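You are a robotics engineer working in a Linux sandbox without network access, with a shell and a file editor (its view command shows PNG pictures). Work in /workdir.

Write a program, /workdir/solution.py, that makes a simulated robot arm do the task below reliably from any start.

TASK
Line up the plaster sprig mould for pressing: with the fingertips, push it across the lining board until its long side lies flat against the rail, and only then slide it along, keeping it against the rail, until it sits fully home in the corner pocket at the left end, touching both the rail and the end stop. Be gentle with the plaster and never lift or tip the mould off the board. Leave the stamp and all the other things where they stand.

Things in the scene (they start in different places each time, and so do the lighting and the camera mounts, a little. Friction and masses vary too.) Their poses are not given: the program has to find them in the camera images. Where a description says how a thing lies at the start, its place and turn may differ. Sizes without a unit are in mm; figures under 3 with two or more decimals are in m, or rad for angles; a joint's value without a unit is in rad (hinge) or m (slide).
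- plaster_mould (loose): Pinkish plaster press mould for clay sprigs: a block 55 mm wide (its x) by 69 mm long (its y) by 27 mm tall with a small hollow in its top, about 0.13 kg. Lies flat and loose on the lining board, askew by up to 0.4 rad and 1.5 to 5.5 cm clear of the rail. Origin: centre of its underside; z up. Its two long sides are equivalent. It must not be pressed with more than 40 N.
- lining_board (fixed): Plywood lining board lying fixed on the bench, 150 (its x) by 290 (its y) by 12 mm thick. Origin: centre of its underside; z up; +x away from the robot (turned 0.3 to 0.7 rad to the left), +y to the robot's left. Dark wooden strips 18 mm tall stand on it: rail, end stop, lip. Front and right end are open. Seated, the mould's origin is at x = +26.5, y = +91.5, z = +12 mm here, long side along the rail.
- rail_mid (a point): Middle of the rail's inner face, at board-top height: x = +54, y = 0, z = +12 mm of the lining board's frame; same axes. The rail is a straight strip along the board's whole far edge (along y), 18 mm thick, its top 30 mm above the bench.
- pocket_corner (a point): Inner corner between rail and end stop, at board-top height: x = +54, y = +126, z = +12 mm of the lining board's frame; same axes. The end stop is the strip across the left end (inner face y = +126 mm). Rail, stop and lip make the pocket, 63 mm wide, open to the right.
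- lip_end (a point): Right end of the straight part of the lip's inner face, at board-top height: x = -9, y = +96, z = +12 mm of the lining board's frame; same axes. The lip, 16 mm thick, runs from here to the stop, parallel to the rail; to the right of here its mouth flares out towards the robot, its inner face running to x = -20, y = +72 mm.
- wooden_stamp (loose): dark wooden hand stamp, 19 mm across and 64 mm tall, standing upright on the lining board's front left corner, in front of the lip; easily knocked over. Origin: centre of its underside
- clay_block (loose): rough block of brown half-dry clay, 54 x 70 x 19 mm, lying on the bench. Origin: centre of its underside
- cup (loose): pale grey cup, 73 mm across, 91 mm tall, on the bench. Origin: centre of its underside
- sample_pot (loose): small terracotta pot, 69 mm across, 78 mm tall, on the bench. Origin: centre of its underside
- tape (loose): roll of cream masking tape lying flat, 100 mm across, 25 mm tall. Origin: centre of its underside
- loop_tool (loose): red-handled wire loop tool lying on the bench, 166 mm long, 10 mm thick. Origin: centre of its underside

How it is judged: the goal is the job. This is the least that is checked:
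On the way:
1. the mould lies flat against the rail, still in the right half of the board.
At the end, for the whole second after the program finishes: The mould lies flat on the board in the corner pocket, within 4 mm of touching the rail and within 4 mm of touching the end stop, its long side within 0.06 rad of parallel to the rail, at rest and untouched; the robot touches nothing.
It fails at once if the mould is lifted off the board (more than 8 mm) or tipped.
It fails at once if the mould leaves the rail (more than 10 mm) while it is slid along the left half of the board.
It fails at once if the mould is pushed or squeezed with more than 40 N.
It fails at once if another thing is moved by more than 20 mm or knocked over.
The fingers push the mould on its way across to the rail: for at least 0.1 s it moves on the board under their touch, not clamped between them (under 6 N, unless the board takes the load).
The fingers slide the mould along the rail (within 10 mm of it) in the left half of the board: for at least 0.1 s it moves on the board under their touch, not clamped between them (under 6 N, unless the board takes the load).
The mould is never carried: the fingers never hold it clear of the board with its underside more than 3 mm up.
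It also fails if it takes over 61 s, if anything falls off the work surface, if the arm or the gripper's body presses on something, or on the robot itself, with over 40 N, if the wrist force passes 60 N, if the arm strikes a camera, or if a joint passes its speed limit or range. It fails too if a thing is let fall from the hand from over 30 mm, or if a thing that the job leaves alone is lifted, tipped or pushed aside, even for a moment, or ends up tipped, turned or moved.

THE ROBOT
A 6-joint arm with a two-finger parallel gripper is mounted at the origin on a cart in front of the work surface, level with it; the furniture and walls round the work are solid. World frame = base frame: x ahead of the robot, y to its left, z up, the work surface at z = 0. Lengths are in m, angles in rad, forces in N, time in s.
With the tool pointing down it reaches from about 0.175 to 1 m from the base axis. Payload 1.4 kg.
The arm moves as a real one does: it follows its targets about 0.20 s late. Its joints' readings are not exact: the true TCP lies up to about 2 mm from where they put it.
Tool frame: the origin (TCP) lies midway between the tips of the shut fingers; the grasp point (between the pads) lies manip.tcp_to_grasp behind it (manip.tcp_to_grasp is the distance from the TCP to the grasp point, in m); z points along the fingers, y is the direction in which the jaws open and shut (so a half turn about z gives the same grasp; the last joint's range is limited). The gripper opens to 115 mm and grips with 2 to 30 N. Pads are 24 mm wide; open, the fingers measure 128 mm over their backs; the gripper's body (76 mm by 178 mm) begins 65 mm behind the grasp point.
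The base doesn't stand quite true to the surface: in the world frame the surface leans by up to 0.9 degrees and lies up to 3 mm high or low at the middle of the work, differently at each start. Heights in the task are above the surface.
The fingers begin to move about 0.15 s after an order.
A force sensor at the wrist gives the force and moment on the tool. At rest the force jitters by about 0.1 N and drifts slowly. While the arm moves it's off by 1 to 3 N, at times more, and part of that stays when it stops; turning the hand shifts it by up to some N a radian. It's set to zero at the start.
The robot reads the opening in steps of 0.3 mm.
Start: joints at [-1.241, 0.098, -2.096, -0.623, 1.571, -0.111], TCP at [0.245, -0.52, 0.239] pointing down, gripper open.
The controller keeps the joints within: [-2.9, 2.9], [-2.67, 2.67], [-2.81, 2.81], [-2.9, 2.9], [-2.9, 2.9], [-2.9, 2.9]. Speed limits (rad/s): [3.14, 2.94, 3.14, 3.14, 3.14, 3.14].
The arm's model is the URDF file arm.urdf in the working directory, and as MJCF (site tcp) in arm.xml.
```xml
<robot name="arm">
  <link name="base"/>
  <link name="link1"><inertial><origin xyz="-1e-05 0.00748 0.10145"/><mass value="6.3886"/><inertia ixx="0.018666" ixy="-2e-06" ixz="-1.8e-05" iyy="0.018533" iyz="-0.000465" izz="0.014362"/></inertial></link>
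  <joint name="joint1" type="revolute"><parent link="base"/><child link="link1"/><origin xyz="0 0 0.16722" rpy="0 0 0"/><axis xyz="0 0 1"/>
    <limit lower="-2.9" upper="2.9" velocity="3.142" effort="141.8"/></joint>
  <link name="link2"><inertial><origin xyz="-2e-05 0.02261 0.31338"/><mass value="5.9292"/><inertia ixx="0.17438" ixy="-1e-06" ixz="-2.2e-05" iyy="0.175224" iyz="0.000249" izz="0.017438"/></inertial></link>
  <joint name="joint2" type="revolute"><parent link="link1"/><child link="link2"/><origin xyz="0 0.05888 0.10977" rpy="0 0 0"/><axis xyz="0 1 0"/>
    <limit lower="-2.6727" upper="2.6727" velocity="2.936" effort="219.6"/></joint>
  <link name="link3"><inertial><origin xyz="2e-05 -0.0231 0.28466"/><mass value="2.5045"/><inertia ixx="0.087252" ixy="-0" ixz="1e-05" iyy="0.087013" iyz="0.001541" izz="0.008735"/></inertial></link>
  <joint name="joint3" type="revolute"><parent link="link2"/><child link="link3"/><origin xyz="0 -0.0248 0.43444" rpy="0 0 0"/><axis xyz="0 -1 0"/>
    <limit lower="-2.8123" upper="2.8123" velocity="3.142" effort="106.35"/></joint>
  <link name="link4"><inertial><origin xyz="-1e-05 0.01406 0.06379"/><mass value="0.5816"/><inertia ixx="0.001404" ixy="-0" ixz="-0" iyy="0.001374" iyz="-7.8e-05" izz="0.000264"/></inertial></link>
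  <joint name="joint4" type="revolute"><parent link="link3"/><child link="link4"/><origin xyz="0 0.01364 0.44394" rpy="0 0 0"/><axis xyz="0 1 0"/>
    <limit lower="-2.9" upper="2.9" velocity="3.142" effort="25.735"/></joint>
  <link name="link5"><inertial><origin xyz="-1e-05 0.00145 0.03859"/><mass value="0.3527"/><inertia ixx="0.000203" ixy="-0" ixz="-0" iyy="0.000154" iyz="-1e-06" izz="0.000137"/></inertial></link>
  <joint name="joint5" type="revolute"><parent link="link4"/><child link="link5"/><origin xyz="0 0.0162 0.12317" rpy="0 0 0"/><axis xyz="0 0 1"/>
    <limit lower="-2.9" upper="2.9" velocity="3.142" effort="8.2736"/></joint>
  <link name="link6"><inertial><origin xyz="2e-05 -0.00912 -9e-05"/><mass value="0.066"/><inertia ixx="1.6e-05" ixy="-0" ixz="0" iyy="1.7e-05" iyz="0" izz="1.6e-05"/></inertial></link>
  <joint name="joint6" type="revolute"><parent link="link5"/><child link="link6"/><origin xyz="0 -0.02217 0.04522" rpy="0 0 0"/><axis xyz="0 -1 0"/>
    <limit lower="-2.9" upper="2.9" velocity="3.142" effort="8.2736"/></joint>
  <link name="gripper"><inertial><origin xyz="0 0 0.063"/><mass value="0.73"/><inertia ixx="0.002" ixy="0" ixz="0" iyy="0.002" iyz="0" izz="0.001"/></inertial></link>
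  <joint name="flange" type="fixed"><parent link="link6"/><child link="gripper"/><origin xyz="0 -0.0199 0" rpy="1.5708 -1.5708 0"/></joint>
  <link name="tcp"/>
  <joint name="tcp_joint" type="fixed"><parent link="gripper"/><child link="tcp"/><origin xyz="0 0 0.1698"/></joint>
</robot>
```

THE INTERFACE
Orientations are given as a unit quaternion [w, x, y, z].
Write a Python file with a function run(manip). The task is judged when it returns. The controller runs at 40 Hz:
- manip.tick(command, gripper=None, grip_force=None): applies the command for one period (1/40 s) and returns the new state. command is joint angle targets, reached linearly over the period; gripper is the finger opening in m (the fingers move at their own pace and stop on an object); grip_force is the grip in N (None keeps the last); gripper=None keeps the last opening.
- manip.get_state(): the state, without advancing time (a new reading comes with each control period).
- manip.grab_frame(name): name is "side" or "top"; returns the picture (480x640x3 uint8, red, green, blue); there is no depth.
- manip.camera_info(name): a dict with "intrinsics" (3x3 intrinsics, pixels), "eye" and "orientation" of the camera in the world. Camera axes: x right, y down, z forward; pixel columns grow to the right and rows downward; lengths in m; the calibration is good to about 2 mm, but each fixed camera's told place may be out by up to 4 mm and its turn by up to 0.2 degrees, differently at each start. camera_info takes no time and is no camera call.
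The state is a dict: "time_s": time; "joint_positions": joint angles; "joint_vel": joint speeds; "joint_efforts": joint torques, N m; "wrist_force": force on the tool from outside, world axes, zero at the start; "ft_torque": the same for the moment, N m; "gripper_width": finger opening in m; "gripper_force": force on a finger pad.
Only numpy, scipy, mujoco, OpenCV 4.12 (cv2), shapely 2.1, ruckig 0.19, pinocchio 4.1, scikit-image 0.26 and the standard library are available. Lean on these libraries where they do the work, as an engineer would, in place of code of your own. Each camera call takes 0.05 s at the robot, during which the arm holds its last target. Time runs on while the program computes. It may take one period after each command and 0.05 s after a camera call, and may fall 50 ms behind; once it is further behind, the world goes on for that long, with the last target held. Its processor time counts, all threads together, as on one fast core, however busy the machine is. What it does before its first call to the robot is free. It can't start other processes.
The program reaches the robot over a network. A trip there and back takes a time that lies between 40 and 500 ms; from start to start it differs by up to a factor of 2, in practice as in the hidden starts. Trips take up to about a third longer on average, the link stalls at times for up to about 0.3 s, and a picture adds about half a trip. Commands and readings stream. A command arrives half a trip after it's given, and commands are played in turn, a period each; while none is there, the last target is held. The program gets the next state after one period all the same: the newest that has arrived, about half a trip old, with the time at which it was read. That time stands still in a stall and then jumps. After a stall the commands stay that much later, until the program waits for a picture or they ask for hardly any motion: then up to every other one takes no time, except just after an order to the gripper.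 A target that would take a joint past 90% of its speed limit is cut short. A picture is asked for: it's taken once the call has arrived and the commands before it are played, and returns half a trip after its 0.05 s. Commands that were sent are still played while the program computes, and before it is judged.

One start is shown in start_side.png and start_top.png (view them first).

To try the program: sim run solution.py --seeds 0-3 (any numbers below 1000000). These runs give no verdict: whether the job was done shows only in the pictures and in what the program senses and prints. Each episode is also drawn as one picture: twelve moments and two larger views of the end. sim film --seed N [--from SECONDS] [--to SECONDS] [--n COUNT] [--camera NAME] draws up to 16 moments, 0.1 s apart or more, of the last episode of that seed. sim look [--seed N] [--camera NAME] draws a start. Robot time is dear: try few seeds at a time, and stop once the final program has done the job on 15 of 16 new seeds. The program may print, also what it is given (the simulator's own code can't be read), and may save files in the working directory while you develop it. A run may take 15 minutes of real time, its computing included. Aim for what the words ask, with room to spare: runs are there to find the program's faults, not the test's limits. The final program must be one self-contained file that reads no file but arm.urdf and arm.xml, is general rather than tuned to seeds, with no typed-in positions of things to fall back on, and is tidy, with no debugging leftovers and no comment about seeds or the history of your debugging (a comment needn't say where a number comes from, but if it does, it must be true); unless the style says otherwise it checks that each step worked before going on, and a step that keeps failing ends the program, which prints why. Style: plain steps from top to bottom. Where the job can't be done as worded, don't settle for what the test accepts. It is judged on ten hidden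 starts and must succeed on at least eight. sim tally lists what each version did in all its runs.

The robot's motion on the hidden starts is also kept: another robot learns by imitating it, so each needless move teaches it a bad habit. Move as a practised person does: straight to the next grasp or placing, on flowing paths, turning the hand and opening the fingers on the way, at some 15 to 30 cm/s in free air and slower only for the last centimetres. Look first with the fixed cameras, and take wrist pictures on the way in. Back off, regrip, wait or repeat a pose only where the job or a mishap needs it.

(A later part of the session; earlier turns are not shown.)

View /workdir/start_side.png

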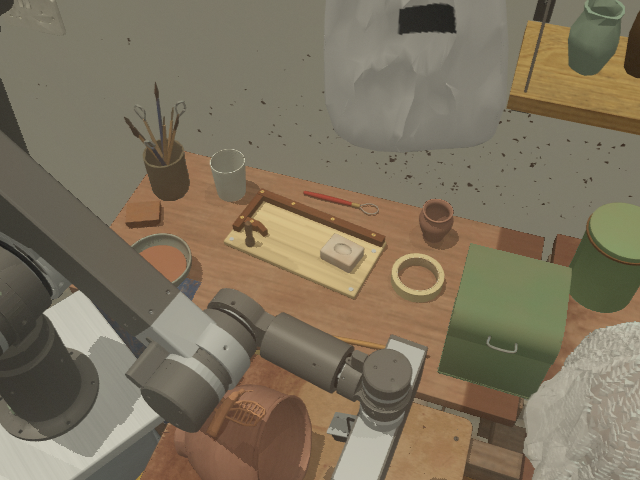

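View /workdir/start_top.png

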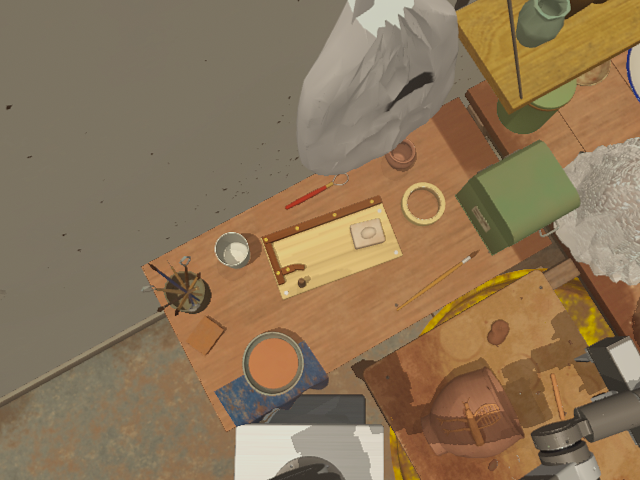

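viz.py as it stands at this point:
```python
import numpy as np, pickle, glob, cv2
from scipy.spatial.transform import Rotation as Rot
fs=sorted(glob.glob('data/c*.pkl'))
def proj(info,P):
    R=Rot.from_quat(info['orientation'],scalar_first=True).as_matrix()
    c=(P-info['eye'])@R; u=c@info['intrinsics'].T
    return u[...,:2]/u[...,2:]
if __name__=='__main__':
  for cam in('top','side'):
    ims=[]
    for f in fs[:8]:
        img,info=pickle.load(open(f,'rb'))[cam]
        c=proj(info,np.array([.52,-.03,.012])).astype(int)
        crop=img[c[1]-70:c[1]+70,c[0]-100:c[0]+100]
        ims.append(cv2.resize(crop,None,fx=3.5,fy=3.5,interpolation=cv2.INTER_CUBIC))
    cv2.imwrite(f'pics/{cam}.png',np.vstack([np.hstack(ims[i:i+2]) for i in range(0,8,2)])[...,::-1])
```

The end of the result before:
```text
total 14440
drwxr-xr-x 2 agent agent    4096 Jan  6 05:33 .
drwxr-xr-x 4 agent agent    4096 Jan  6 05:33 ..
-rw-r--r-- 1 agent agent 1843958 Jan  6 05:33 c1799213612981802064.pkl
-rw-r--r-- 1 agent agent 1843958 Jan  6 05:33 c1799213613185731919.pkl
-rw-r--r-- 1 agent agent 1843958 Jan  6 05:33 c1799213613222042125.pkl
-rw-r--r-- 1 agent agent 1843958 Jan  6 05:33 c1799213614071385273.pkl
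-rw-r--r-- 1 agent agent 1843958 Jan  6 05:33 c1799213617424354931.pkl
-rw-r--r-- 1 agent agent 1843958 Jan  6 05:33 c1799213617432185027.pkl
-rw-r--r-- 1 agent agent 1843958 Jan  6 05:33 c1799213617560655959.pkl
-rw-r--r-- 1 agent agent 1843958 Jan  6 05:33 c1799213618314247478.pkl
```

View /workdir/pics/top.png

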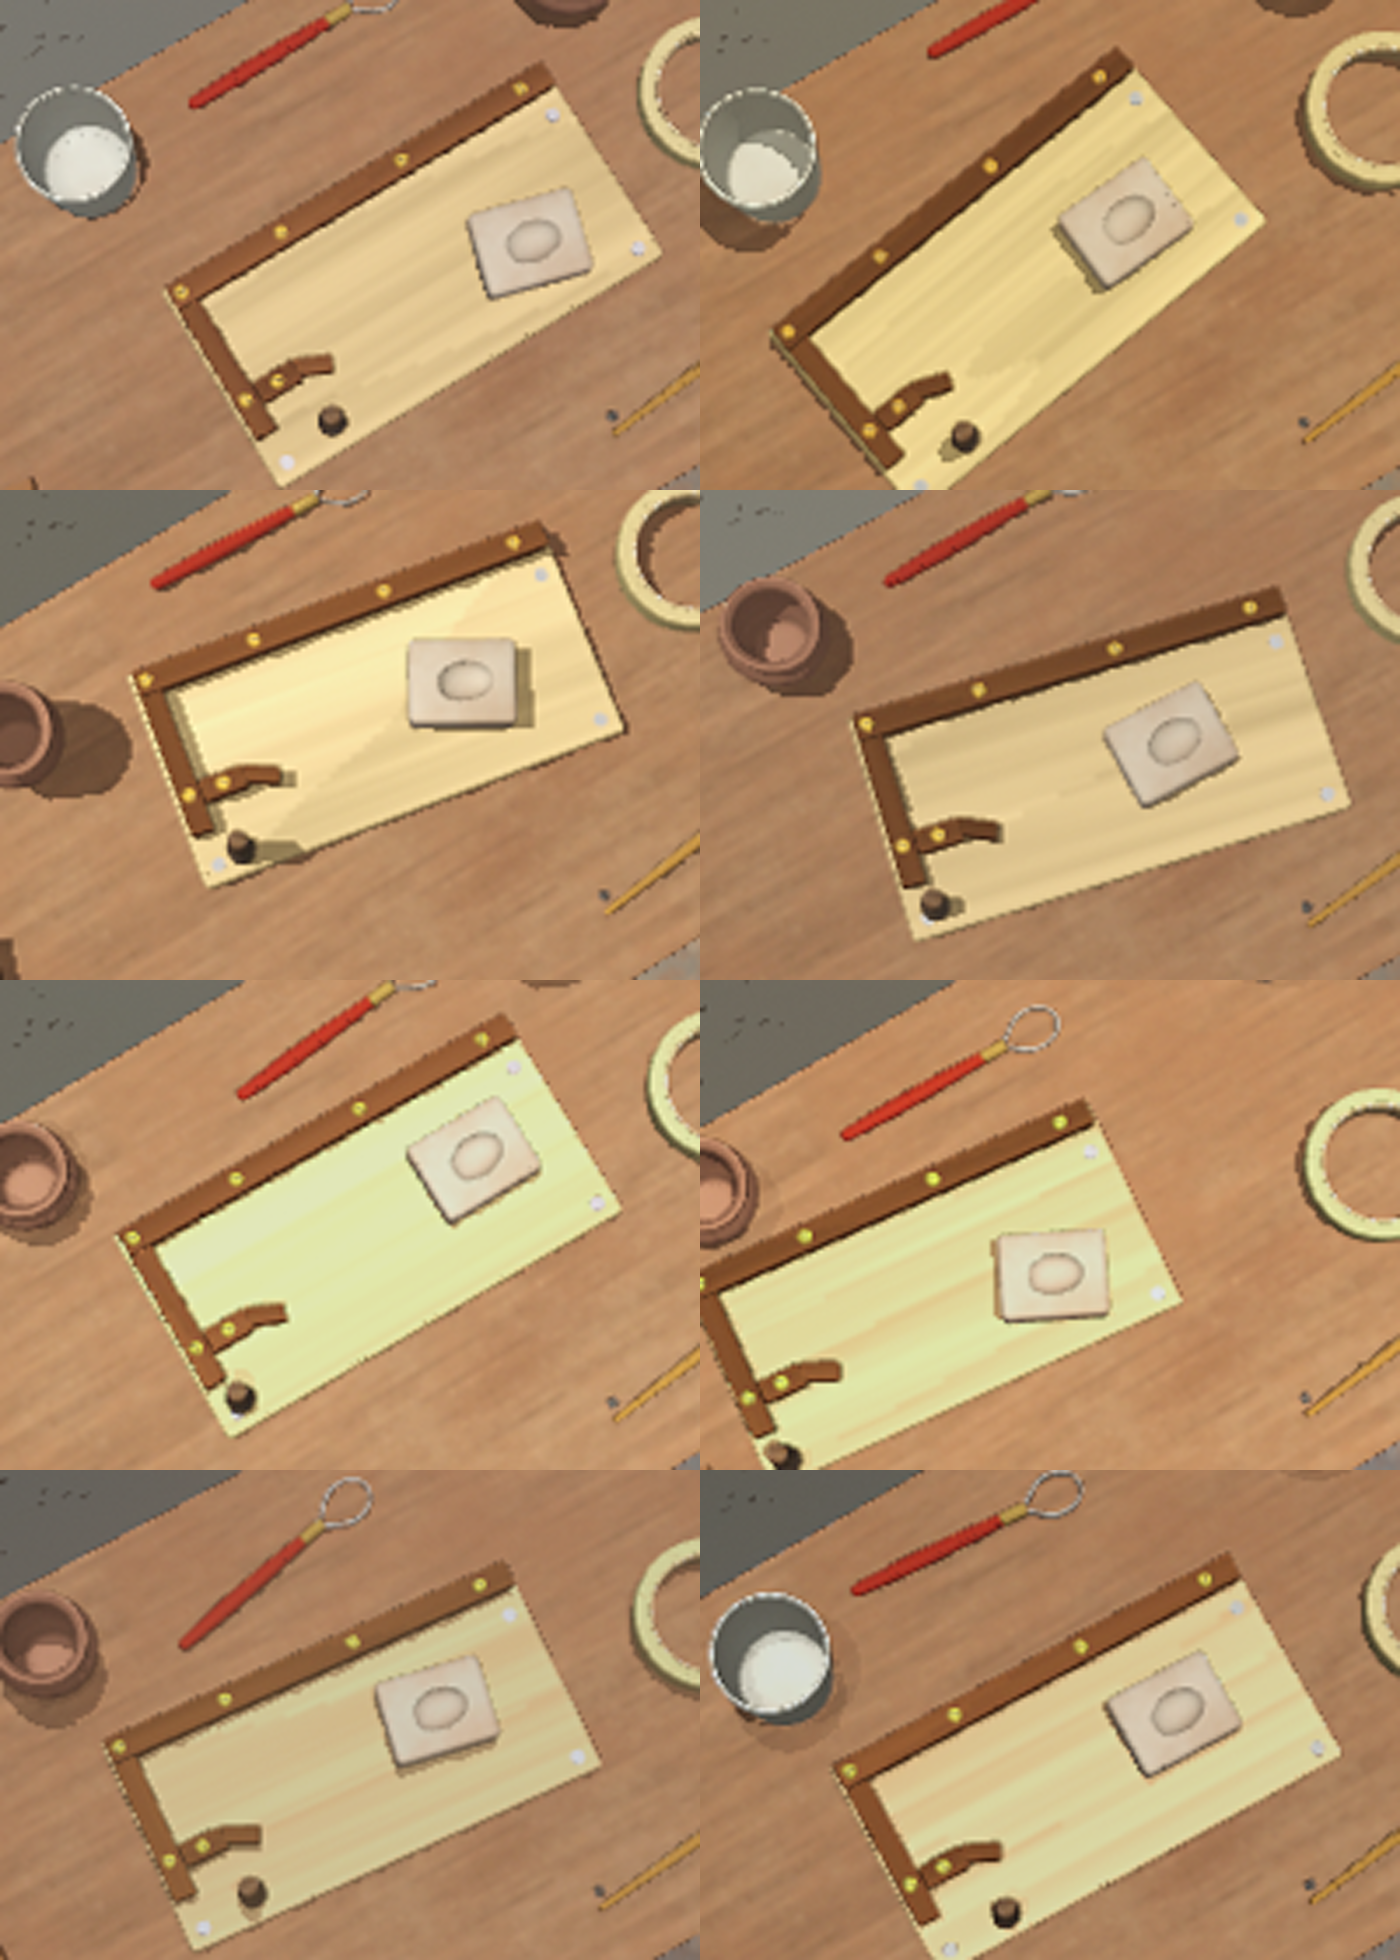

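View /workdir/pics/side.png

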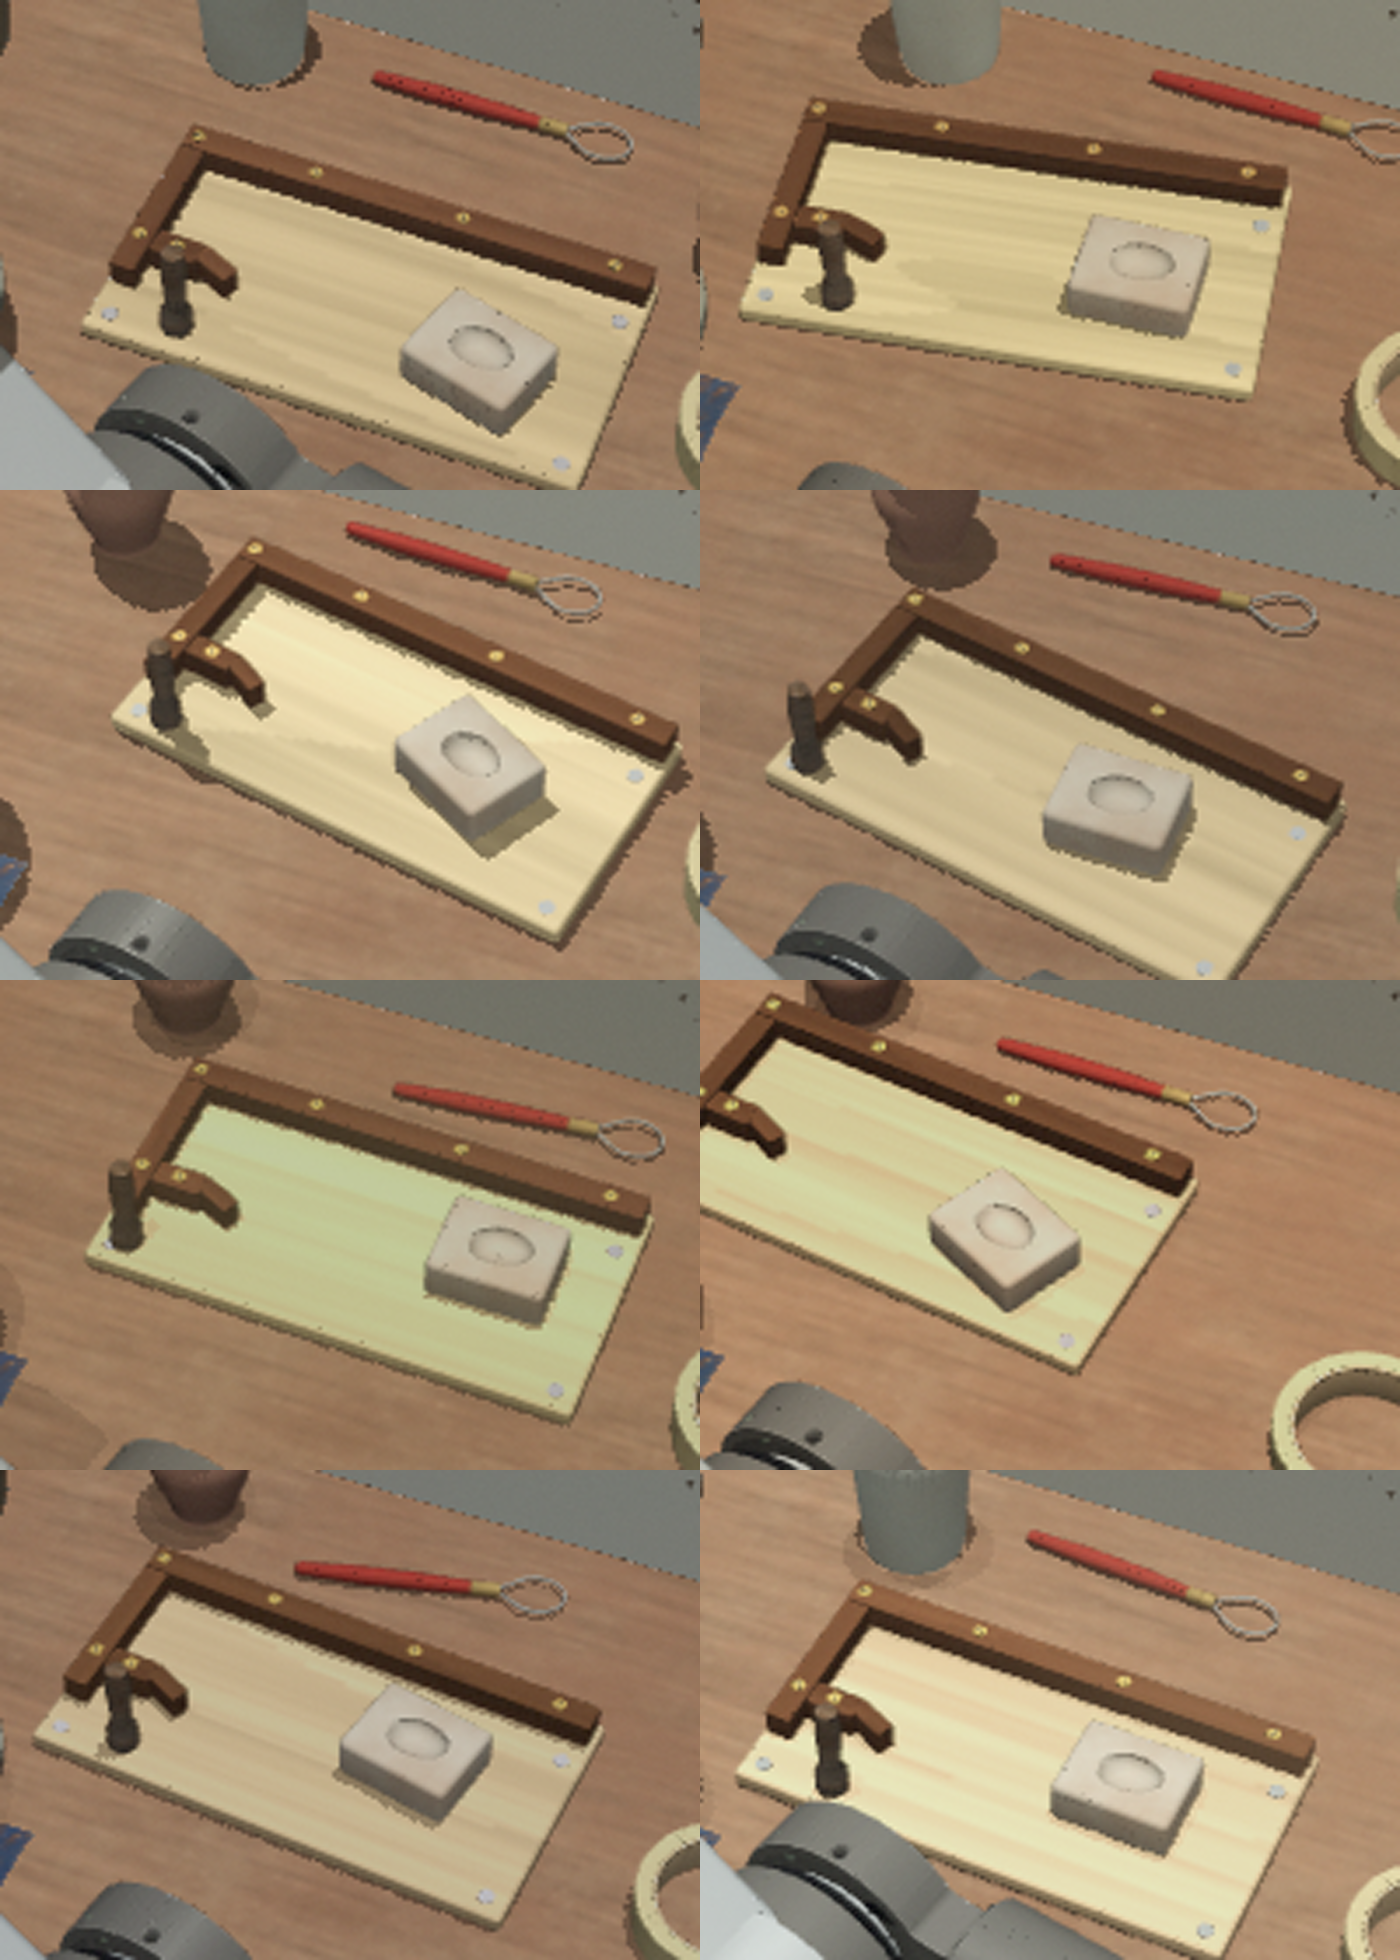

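```bash
cd /workdir; cat > viz2.py <<'E'
from viz import *
rows=[]
for f in fs[:8]:
    row=[]
    for cam in('top','side'):
        img,info=pickle.load(open(f,'rb'))[cam]
        c=proj(info,np.array([.52,-.01,.012])).astype(int)
        crop=img[c[1]-60:c[1]+60,c[0]-100:c[0]+100].astype(float)+1
        a=np.log(crop[...,1]/crop[...,0]); b=np.log(crop[...,2]/crop[...,1])
        for m,lo,hi in((a,-.5,.1),(b,-.6,0.05)):
            row.append(cv2.resize(cv2.applyColorMap((np.clip((m-lo)/(hi-lo),0,1)*255).astype(np.uint8),cv2.COLORMAP_TURBO),None,fx=2,fy=2,interpolation=cv2.INTER_NEAREST))
    rows.append(np.hstack(row))
cv2.imwrite('pics/chroma.png',np.vstack(rows))
E
python3 viz2.py
```

View /workdir/pics/chroma.png

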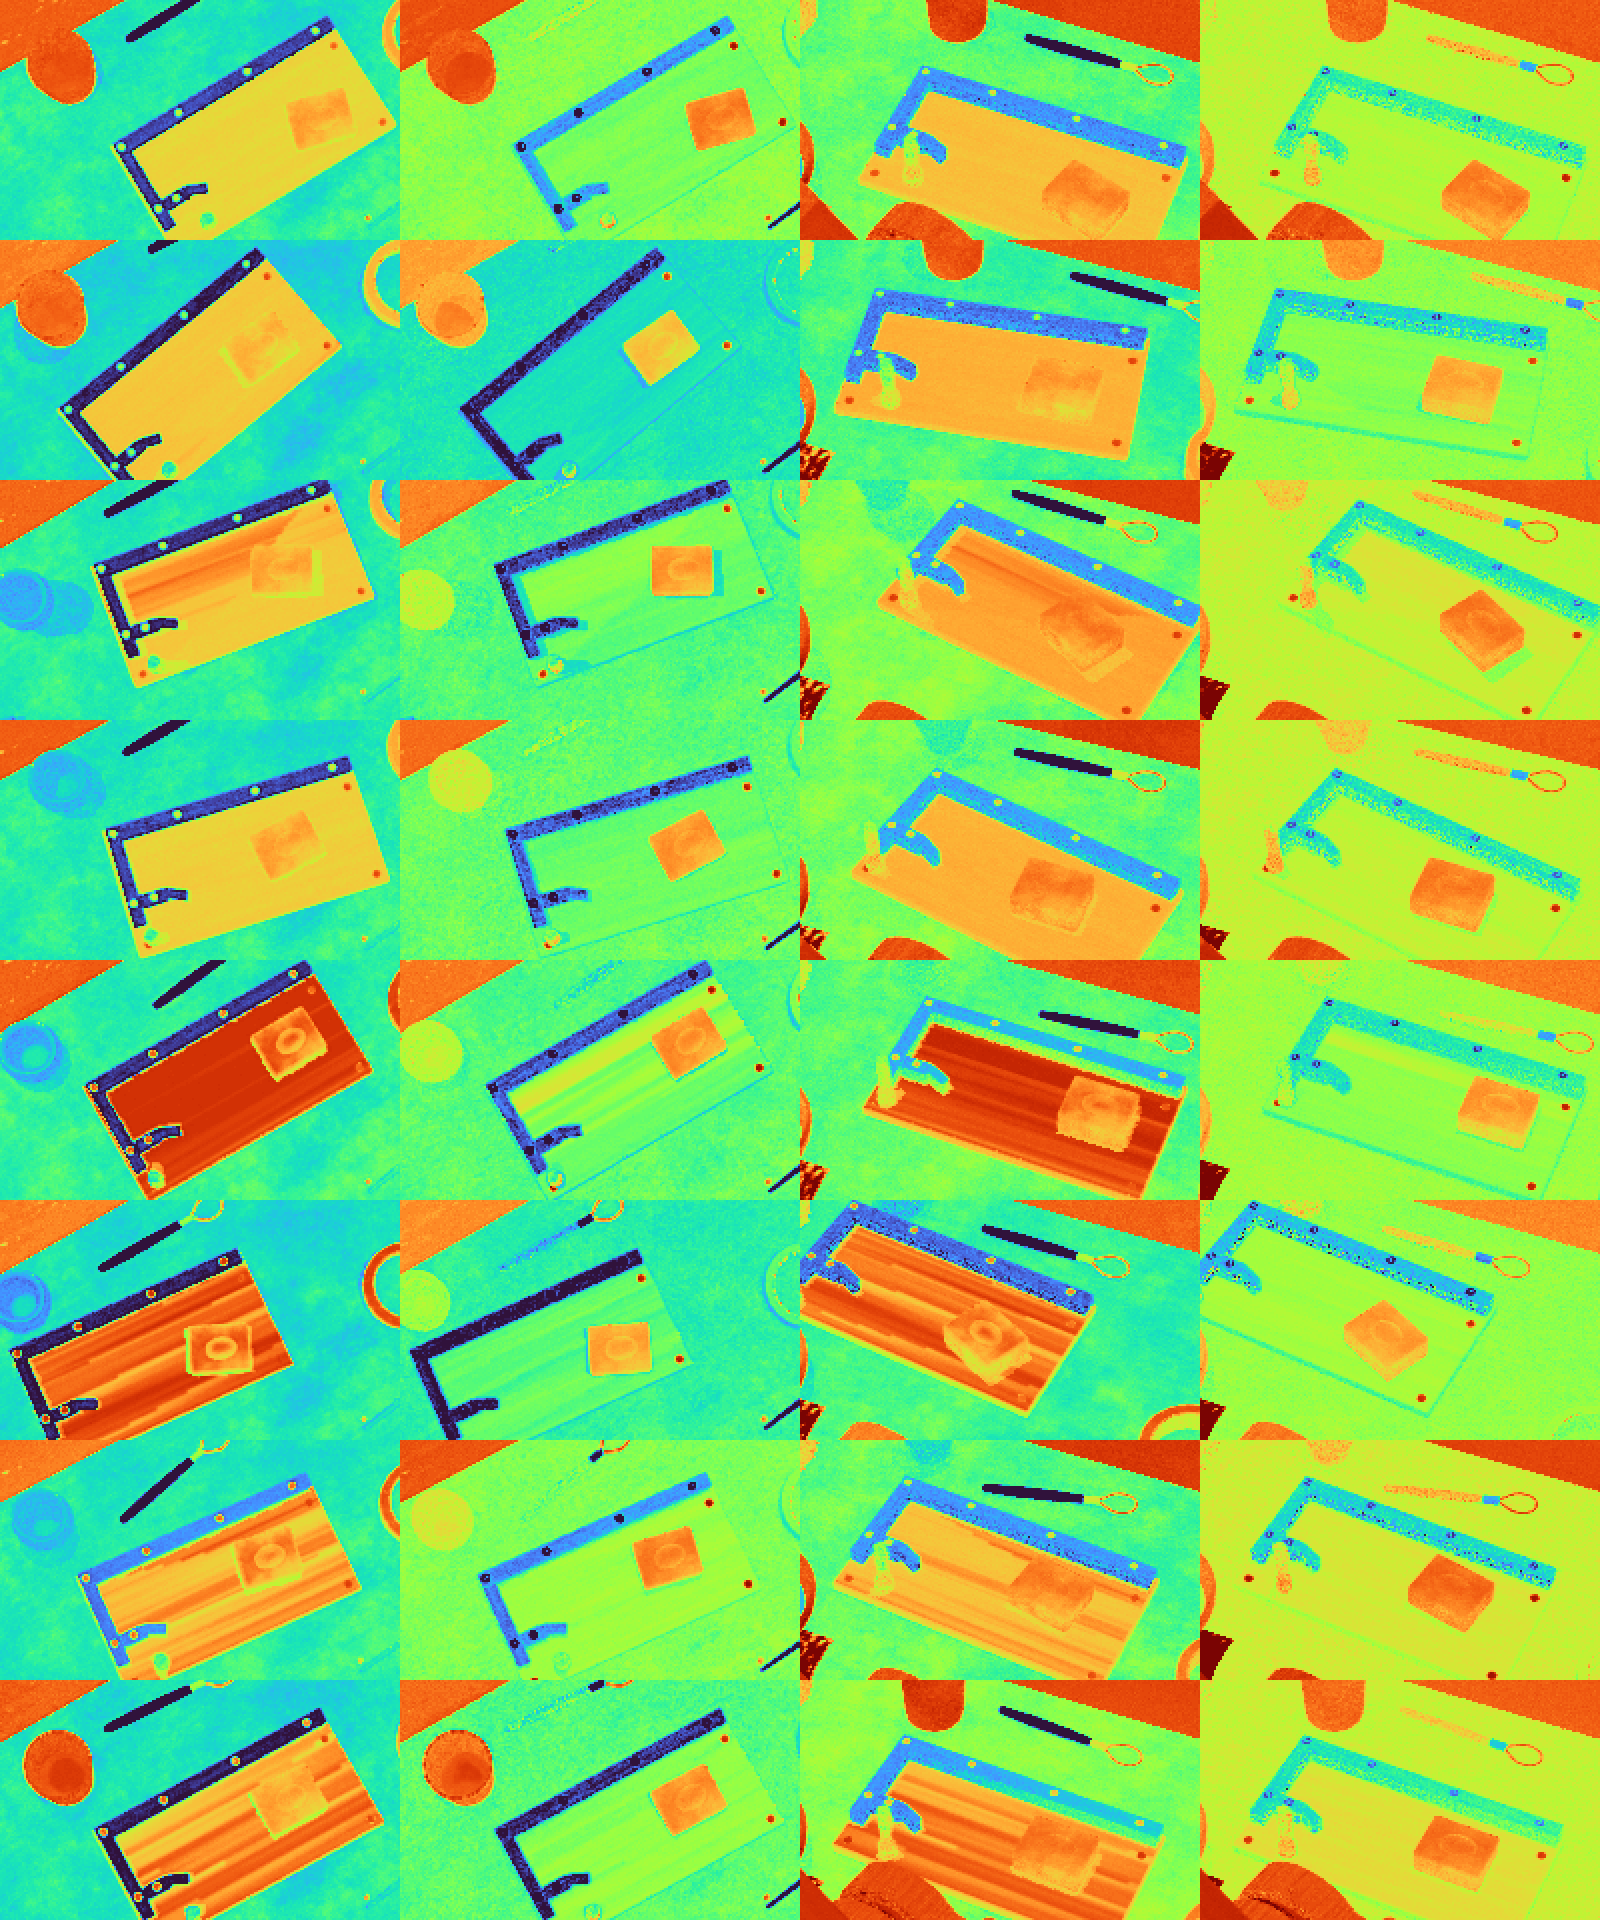

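```bash
cd /workdir; cat > percep.py <<'E'
import cv2
import numpy as np
from scipy.optimize import least_squares
from scipy.spatial import ConvexHull
from scipy.spatial.transform import Rotation

cv2.setNumThreads(1)

# Sizes from the task, in m, in the board's frame.
BOARD_X, BOARD_Y, BOARD_TOP = 0.075, 0.145, 0.012
RAIL_X, STOP_Y, STRIP_TOP, STRIP_WIDTH = 0.054, 0.126, 0.030, 0.018
MOULD_X, MOULD_Y, MOULD_HEIGHT = 0.0275, 0.0345, 0.027


class Failure(Exception):
    """A step did not work; the text says why."""


def place(pose, points):
    """Points (..., 3) of a frame at pose (x, y, yaw), in the parent frame."""
    c, s = np.cos(pose[2]), np.sin(pose[2])
    return np.asarray(points) @ np.array([[c, s, 0], [-s, c, 0], [0, 0, 1]]) + [pose[0], pose[1], 0]


def unplace(pose, points):
    """The inverse of place."""
    return place((0, 0, -pose[2]), np.asarray(points) - [pose[0], pose[1], 0])


class View:
    """One picture, as two colour ratios that shadows hardly change."""

    def __init__(self, manip, name):
        red, green, blue = cv2.split(np.log(manip.grab_frame(name).astype(np.float32) + 4))
        self.pale = green - red                            # board: high; bench and strips: low
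        self.pink = (blue - green) - 0.4 * self.pale       # plaster: high; board and strips: low
        info = manip.camera_info(name)
        self.eye = np.asarray(info["eye"])
        w, x, y, z = info["orientation"]
        self.matrix = Rotation.from_quat([x, y, z, w]).as_matrix() @ np.asarray(info["intrinsics"]).T

    def pixels(self, points):
        rays = (points - self.eye) @ self.matrix
        return rays[..., :2] / rays[..., 2:]


def sample(image, pixels):
    return cv2.remap(image, pixels.astype(np.float32), None, cv2.INTER_LINEAR, borderMode=cv2.BORDER_REPLICATE)


def grid(xs, ys, z):
    return np.stack(np.broadcast_arrays(xs[:, None], ys[None, :], z), axis=-1)


def search(plan, xs, ys, pattern, reach, yaws):
    """Pose and score of the best match of pattern(x, y) in a plan view sampled at xs, ys."""
    step = xs[1] - xs[0]
    half = int(reach / step)
    offsets = np.arange(-half, half + 1) * step
    best = (-1.0, None)
    for yaw in yaws:
        local = unplace((0, 0, yaw), grid(offsets, offsets, 0.0))
        template = pattern(local[..., 0], local[..., 1]).astype(np.float32)
        _, score, _, (col, row) = cv2.minMaxLoc(cv2.matchTemplate(plan, template, cv2.TM_CCOEFF_NORMED))
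        if score > best[0]:
            best = (score, np.array([xs[row + half], ys[col + half], yaw]))
    return best[1], best[0]


def fit_edges(view, image, edges, frame, pose):
    """Refine a pose within frame so that its edges lie where the image drops from high to low.

    Each edge is a pair of points, with the high side on its left as seen from above.
    Returns the pose and the share of the edges' length that the picture bears out.
    """
    shifts = np.arange(-6, 6.01, 0.25)
    starts, ends = np.asarray(edges(pose)).transpose(1, 0, 2)
    counts = np.maximum(np.linalg.norm(ends - starts, axis=1) // 0.004, 2).astype(int)
    points = np.vstack([np.linspace(a, b, n + 2)[1:-1] for a, b, n in zip(starts, ends, counts)])
    ahead = points + 0.01 * np.repeat(ends - starts, counts, axis=0)

    def project(p, pts):
        return view.pixels(place(frame, place(p, pts)))

    for _ in range(3):
        at = project(pose, points)
        along = project(pose, ahead) - at
        outward = along[:, ::-1] * [-1, 1] / np.linalg.norm(along, axis=1, keepdims=True)
        profiles = sample(image, at[:, None] + shifts[None, :, None] * outward[:, None])
        drop = -gaussian_filter1d(profiles, 3, axis=1, order=1, mode="nearest")
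        found = at + shifts[drop.argmax(axis=1), None] * outward
        clear = drop.max(axis=1) > 0.004

        def misfit(p):
            return np.sum((project(p, points) - found) * outward, axis=1)

        pose = least_squares(lambda p: misfit(p) * clear, pose, loss="cauchy", f_scale=0.6,
                             x_scale=[0.001, 0.001, 0.01], max_nfev=8).x
    return pose, np.mean(clear & (np.abs(misfit(pose)) < 1.0))


def board_pattern(x, y):
    on_board = (np.abs(x) < BOARD_X) & (np.abs(y) < BOARD_Y)
    on_strip = on_board & ((x > RAIL_X) | ((y > STOP_Y) & (x > -0.04)))
    return 1.0 * on_board - 1.7 * on_strip


def board_edges(view, pose):
    """Outline of the bare plywood: an upright face that the camera sees is bounded by its foot."""
    eye = unplace(pose, view.eye)
    front = 0.0 if eye[0] < -BOARD_X else BOARD_TOP
    right = 0.0 if eye[1] < -BOARD_Y else BOARD_TOP
    rail = BOARD_TOP if eye[0] < RAIL_X else STRIP_TOP
    stop = BOARD_TOP if eye[1] < STOP_Y else STRIP_TOP
    return [[(-BOARD_X, BOARD_Y, front), (-BOARD_X, -BOARD_Y, front)],
            [(-BOARD_X, -BOARD_Y, right), (RAIL_X, -BOARD_Y, right)],
            [(RAIL_X, -BOARD_Y, rail), (RAIL_X, STOP_Y, rail)],
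            [(RAIL_X, STOP_Y, stop), (0.0, STOP_Y, stop)]]


def mould_edges(view, board, pose):
    """The mould's outline as the camera sees it."""
    corners = np.array([(x, y, z) for x in (-MOULD_X, MOULD_X) for y in (-MOULD_Y, MOULD_Y)
                        for z in (BOARD_TOP, BOARD_TOP + MOULD_HEIGHT)])
    hull = corners[ConvexHull(view.pixels(place(board, place(pose, corners)))).vertices[::-1]]
    return np.stack([hull, np.roll(hull, -1, axis=0)], axis=1)


def search_board(view):
    xs, ys = np.arange(0.1, 1.0, 0.005), np.arange(-0.6, 0.6, 0.005)
    plan = sample(view.pale, view.pixels(grid(xs, ys, BOARD_TOP)))
    return search(plan, xs, ys, board_pattern, 0.15, np.arange(0.2, 0.81, 0.05))


def search_mould(view, board):
    xs, ys = np.arange(-0.11, 0.09, 0.002), np.arange(-0.18, 0.16, 0.002)
    plan = sample(view.pink, view.pixels(place(board, grid(xs, ys, BOARD_TOP + MOULD_HEIGHT / 2))))
    return search(plan, xs, ys, lambda x, y: (np.abs(x) < MOULD_X) & (np.abs(y) < MOULD_Y),
                  0.046, np.arange(-0.6, 0.61, 0.1))
from scipy.ndimage import gaussian_filter1d
E
cat > tp.py <<'E'
from percep import *
import pickle,glob,time
np.set_printoptions(precision=1,suppress=True,linewidth=150)
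class M:
    def __init__(s,d): s.d=d
    def grab_frame(s,n): return s.d[n][0]
    def camera_info(s,n): return s.d[n][1]
rows=[]
for f in sorted(glob.glob('data/c*.pkl')):
    m=M(pickle.load(open(f,'rb'))); t=time.process_time()
    vs=[View(m,n) for n in('top','side')]
    b0,sc=search_board(vs[0]); out=[]; m0=None;row=[]
    for v,n in zip(vs,('top','side')):
        b,q=fit_edges(v,v.pale,lambda p:board_edges(v,p),(0,0,0),b0)
        if m0 is None: m0,ms=search_mould(v,b)
        mm,q2=fit_edges(v,v.pink,lambda p:mould_edges(v,b,p),b,m0)
        out.append((b,q,mm,q2))
    print('t %.3f sc %.2f %.2f'%(time.process_time()-t,sc,ms))
    for (b,q,mm,q2),v,n in zip(out,vs,('top','side')):
        print('  ',b*1e3,'%.2f'%q,mm*1e3,'%.2f'%q2)
        im=cv2.resize(m.d[n][0],None,fx=4,fy=4,interpolation=cv2.INTER_CUBIC)
        for e in list(place(b,board_edges(v,b)))+list(place(b,place(mm,mould_edges(v,b,mm)))):
            p=(v.pixels(e)*4+1.5).round().astype(int); cv2.line(im,tuple(p[0]),tuple(p[1]),(0,0,255),1)
        c=(v.pixels(place(b,[0,0,0]))*4).astype(int); row.append(im[c[1]-220:c[1]+220,c[0]-360:c[0]+360])
    rows.append(np.hstack(row))
cv2.imwrite('pics/fit.png',np.vstack(rows[2:6])[...,::-1])
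E
python3 tp.py
cat > tri.py <<'E'
from viz import *
import mujoco
from PIL import Image
st=cv2.imread('start_top.png')[...,::-1].astype(float)
best=min(fs,key=lambda f:np.abs(pickle.load(open(f,'rb'))['top'][0]-st).mean()); d=pickle.load(open(best,'rb'))
print(np.abs(d['top'][0]-st).mean())
def ray(n,u):
    i=d[n][1];R=Rot.from_quat(i['orientation'],scalar_first=True).as_matrix();r=R@np.linalg.solve(i['intrinsics'],[*u,1]);return i['eye'],r/np.linalg.norm(r)
def tri(a,b):
    A=0;B=0
    for e,r in(ray('top',a),ray('side',b)):
        P=np.eye(3)-np.outer(r,r);A=A+P;B=B+P@e
    return np.linalg.solve(A,B).round(3)
print('box handle',tri((480,217),(502,347)),'box corner',tri((541,142),(473,246)),'box nearleft',tri((457,202),(441,355)),'baglabel',tri((410,92),(428,18)),'bag bottom',tri((335,172),(345,148)),'tool on pot',tri((478,412),(250,408)))
m=mujoco.MjModel.from_xml_path('arm.xml');D=mujoco.MjData(m);D.qpos[:]=[-1.241, 0.098, -2.096, -0.623, 1.571, -0.111];mujoco.mj_forward(m,D);print(D.site_xmat.reshape(3,3).round(3),D.site_xpos,D.xpos.round(3))
E
sed -i '/PIL/d' tri.py; python3 tri.py
```

View /workdir/pics/fit.png

```text
t 0.049 sc 0.74 0.97
   [504.2 -66.  534.2] 1.00 [ -26.   -71.8 -252.8] 0.82
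   [504.  -66.5 535.1] 0.95 [ -27.2  -71.8 -181.4] 0.57
t 0.046 sc 0.84 0.96
   [503.2  -5.5 678.6] 1.00 [-19.5 -72.6 -57.3] 0.92
   [508.  -13.  673.1] 0.99 [-19.6 -72.3  -7.9] 0.60
t 0.049 sc 0.71 0.94
   [543.1 -44.7 334.9] 1.00 [ -11.8  -56.3 -375.2] 0.78
   [542.9 -39.8 332.3] 0.93 [ -13.3  -55.8 -437.3] 0.53
t 0.037 sc 0.78 0.96
   [504.7 -57.8 303.7] 1.00 [ -5.8 -45.9 198.4] 0.94
   [499.6 -54.8 299.3] 1.00 [ -6.4 -46.1 269.6] 0.64
t 0.039 sc 0.80 0.94
   [523.9 -37.5 495.8] 1.00 [ -1.5 -76.5  56.5] 0.72
   [527.2 -37.3 496.5] 0.99 [ -1.4 -77.3 106.3] 0.62
t 0.039 sc 0.77 0.95
   [482.5  51.7 410.6] 1.00 [ -27.3  -75.4 -358.6] 0.88
   [483.  56. 409.] 0.61 [ -29.   -77.9 -460.4] 0.50
t 0.041 sc 0.78 0.96
   [497.1 -29.  450.6] 0.99 [  -0.6  -61.3 -146.8] 0.93
   [501.6 -22.5 444. ] 0.97 [ -1.1 -61.7 -59. ] 0.60
t 0.037 sc 0.77 0.97
   [492.1 -48.5 487. ] 1.00 [ -3.3 -61.5  19.5] 0.94
   [488.5 -44.9 479.1] 0.67 [ -3.6 -62.8 108.9] 0.51
19.62697916666667
box handle [ 0.648 -0.401 -0.074] box corner [ 0.637 -0.379  0.26 ] box nearleft [ 0.66  -0.333 -0.172] baglabel [ 0.689 -0.136  0.484] bag bottom [ 0.648 -0.023  0.181] tool on pot [ 0.193 -0.302  0.145]
[[ 0.427 -0.904  0.   ]
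 [-0.904 -0.427  0.   ]
 [-0.    -0.    -1.   ]] [[ 0.24554491 -0.51983366  0.23834025]] [[ 0.     0.     0.   ]
 [ 0.     0.     0.167]
 [ 0.056  0.019  0.277]
 [ 0.046 -0.029  0.709]
 [ 0.176 -0.366  0.45 ]
 [ 0.231 -0.477  0.45 ]
 [ 0.246 -0.52   0.428]
 [ 0.246 -0.52   0.408]]
```

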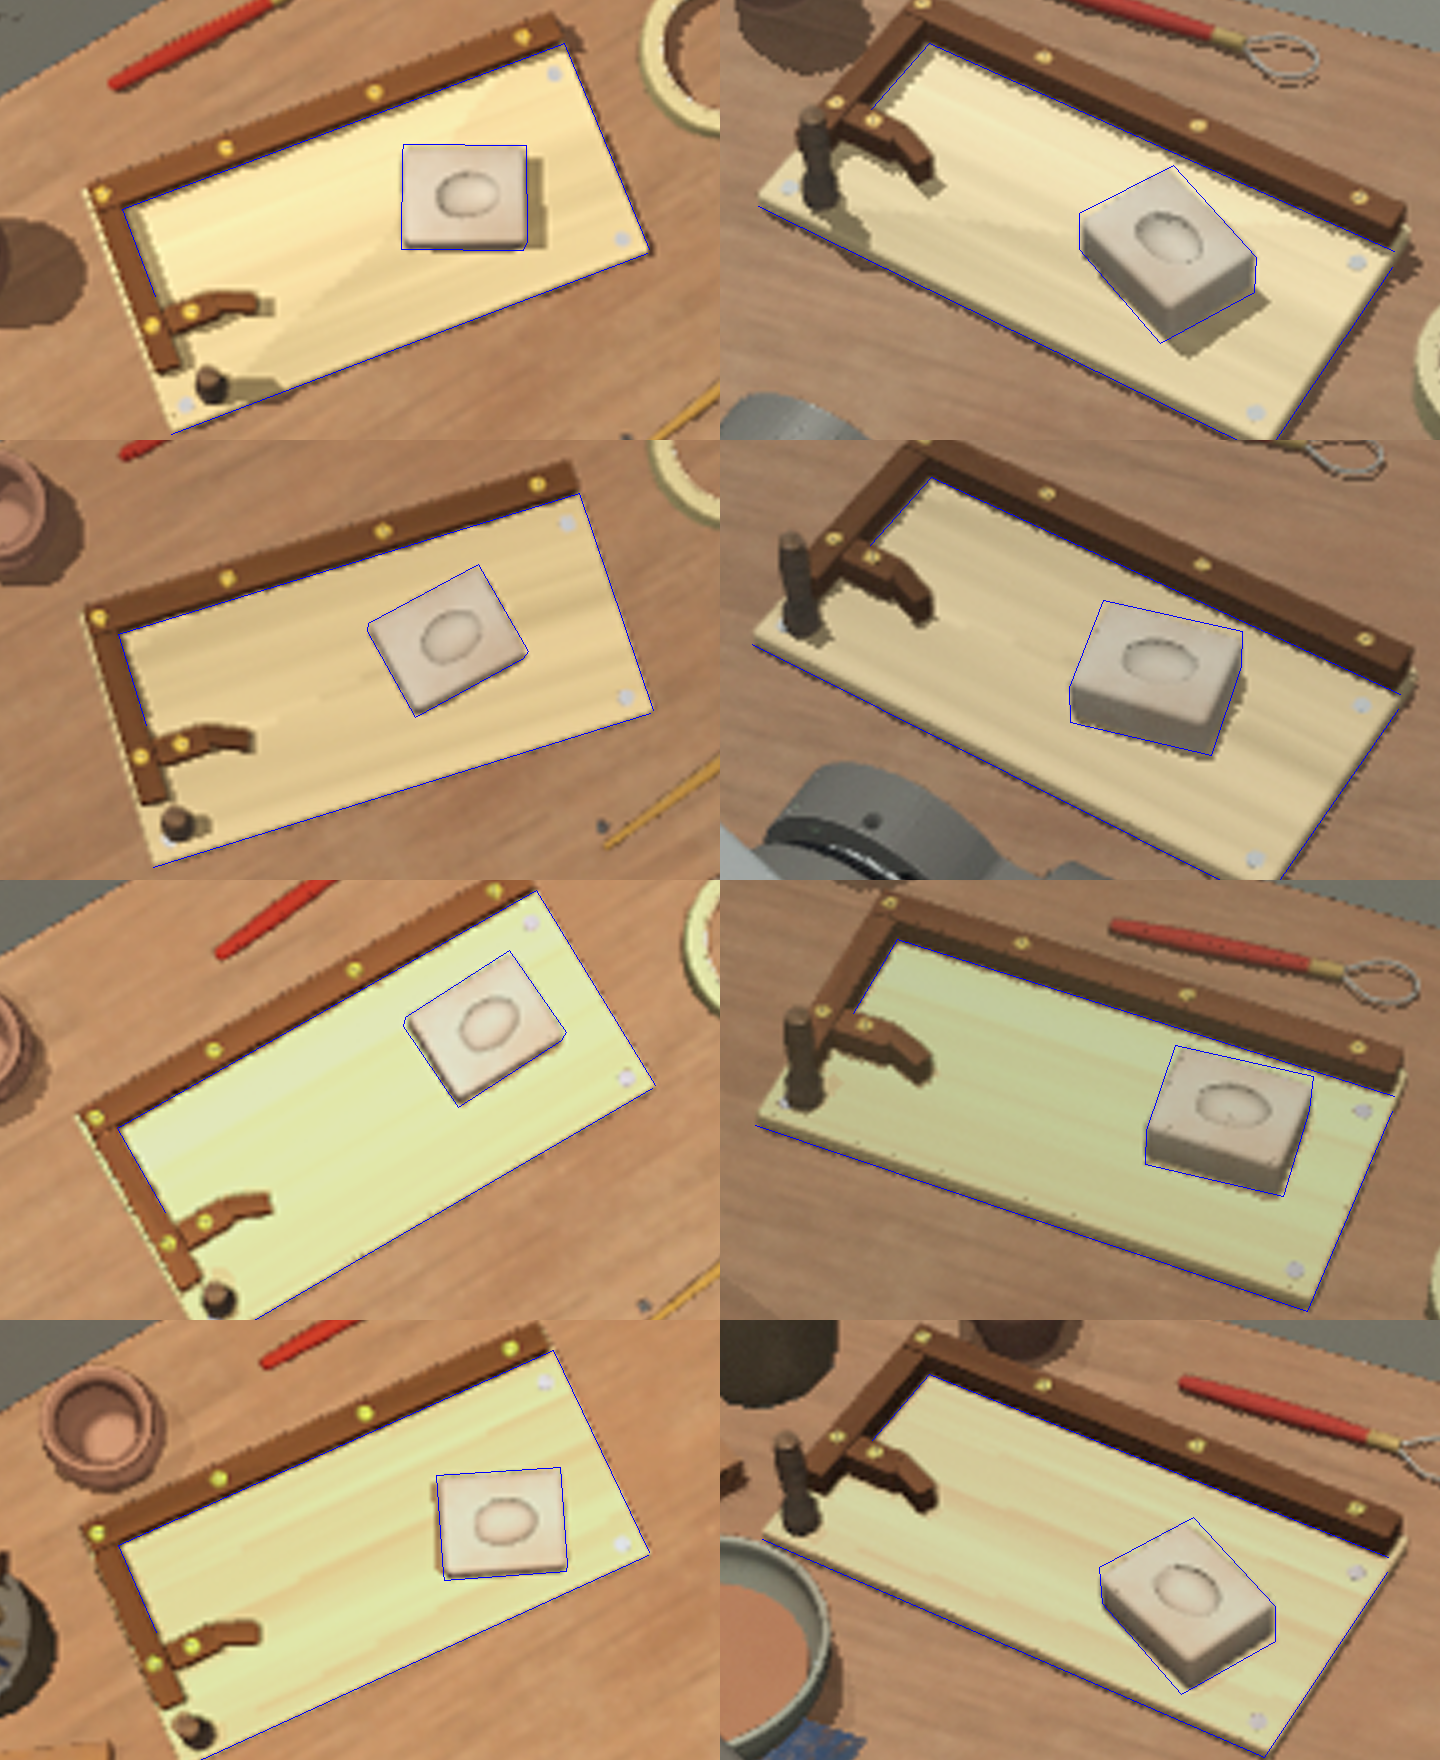

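```bash
cd /workdir; python3 - <<'E'
from viz import *
d=pickle.load(open(fs[0],'rb'))
cv2.imwrite('pics/pair.png',np.vstack([cv2.resize(d[n][0],None,fx=2,fy=2,interpolation=cv2.INTER_CUBIC) for n in('top','side')])[...,::-1])
E
```

View /workdir/pics/pair.png

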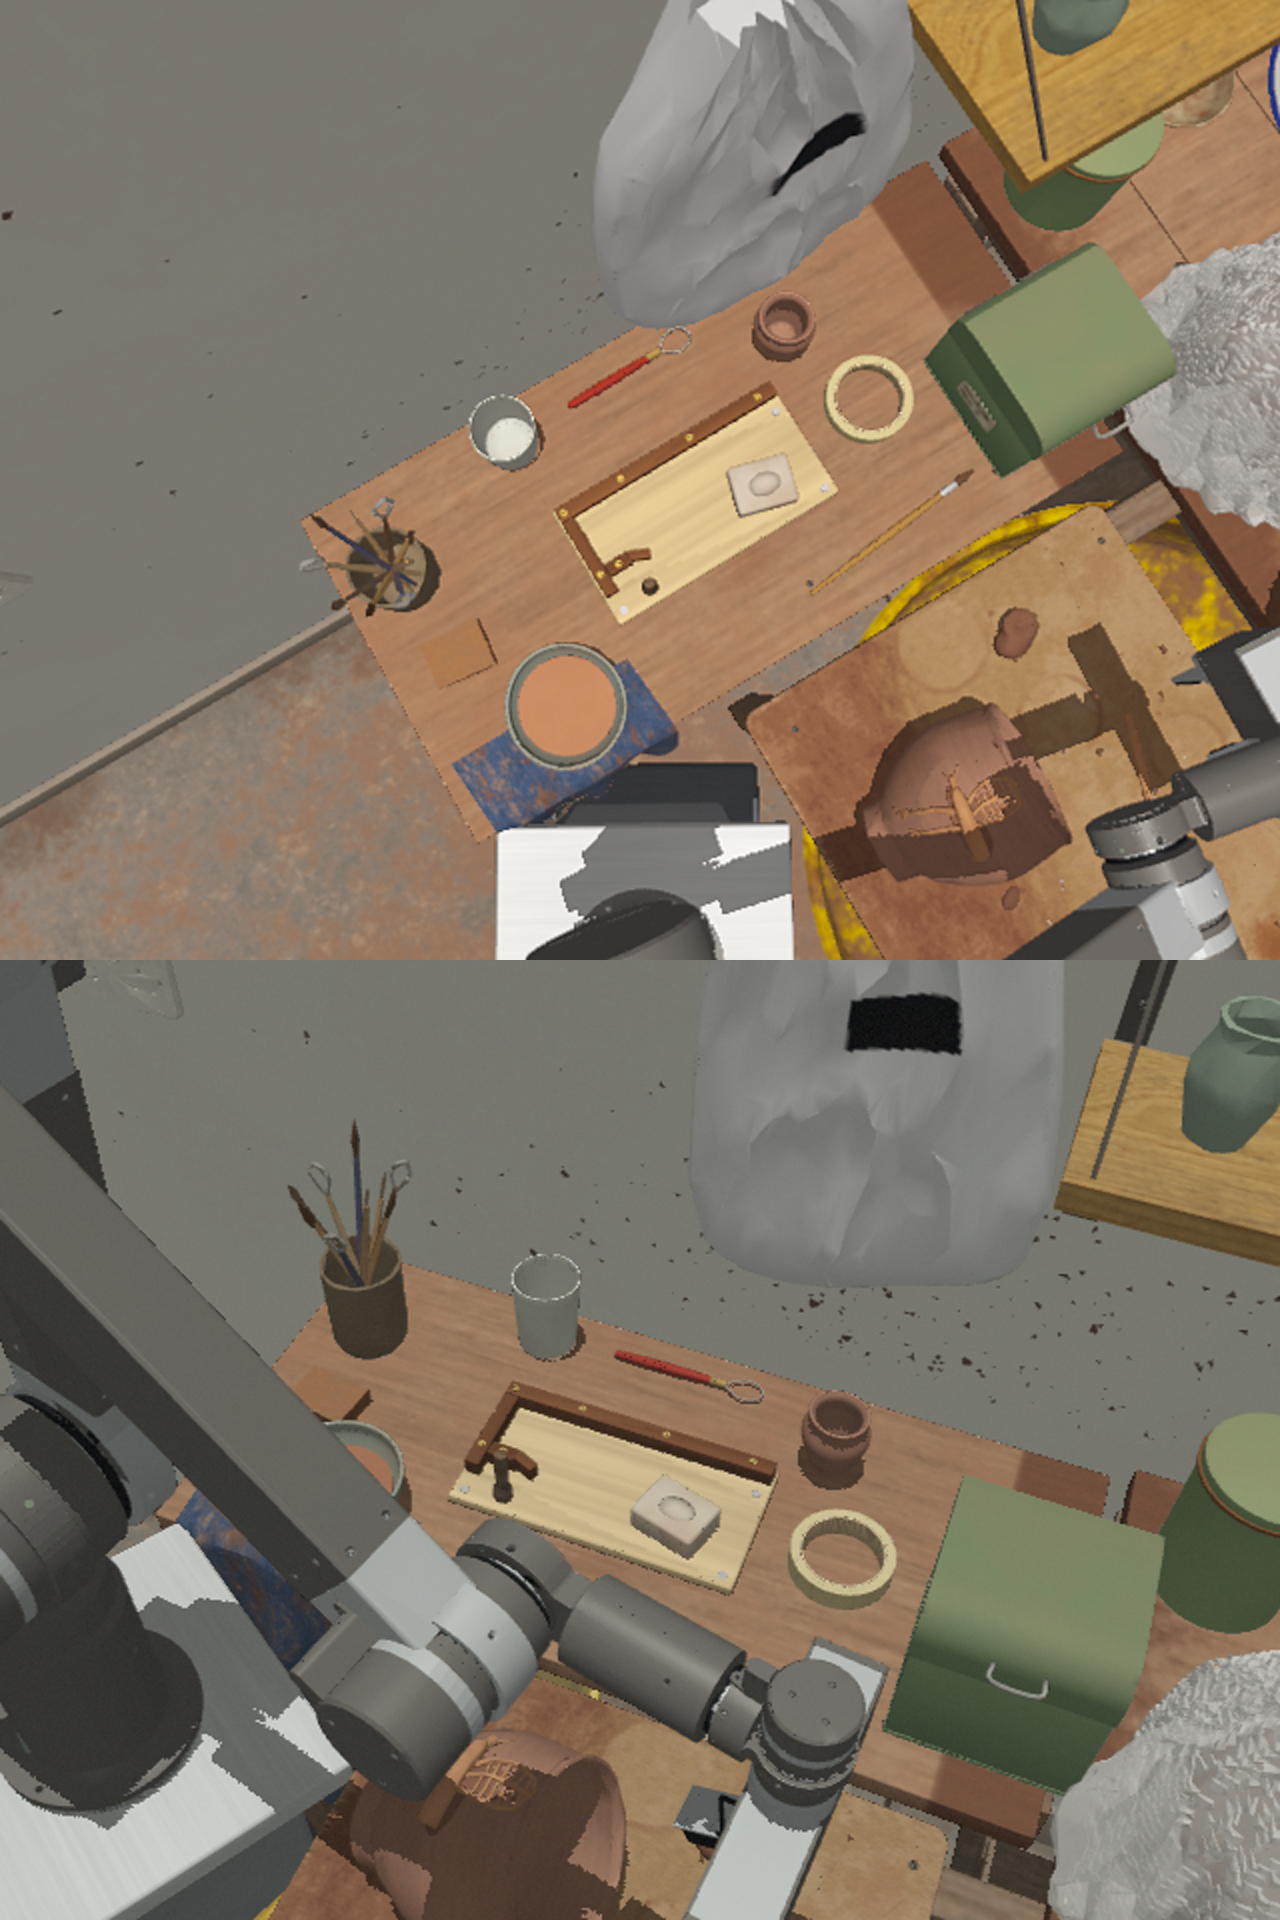

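```bash
cd /workdir; python3 - <<'E'
from viz import *
d=pickle.load(open(fs[0],'rb'))
def ray(n,u):
    i=d[n][1];R=Rot.from_quat(i['orientation'],scalar_first=True).as_matrix();r=R@np.linalg.solve(i['intrinsics'],[*u,1]);return i['eye'],r/np.linalg.norm(r)
def tri(a,b):
    A=0;B=0
    for e,r in(ray('top',np.array(a)/2),ray('side',(np.array(b)-[0,960])/2)):
        P=np.eye(3)-np.outer(r,r);A=A+P;B=B+P@e
    return np.linalg.solve(A,B).round(3)
print('box handle',tri((1098,435),(990,1675)),'box farleft top',tri((958,322),(965,1478)),'box nearleft foot',tri((1003,475),(885,1728)),'baglabel',tri((775,193),(848,1050)),tri((865,130),(960,1052)),'bag bottom',tri((640,322),(740,1265)),'tool on pot',tri((985,800),(490,1775)), 'shelf',tri((1030,182),(1060,1185)))
E
```

```text
box handle [ 0.542 -0.472  0.153] box farleft top [ 0.66  -0.335  0.166] box nearleft foot [ 0.527 -0.415  0.006] baglabel [ 0.672 -0.119  0.46 ] [ 0.715 -0.189  0.479] bag bottom [ 0.677 -0.016  0.161] tool on pot [ 0.187 -0.327  0.184] shelf [ 0.679 -0.32   0.457]
```

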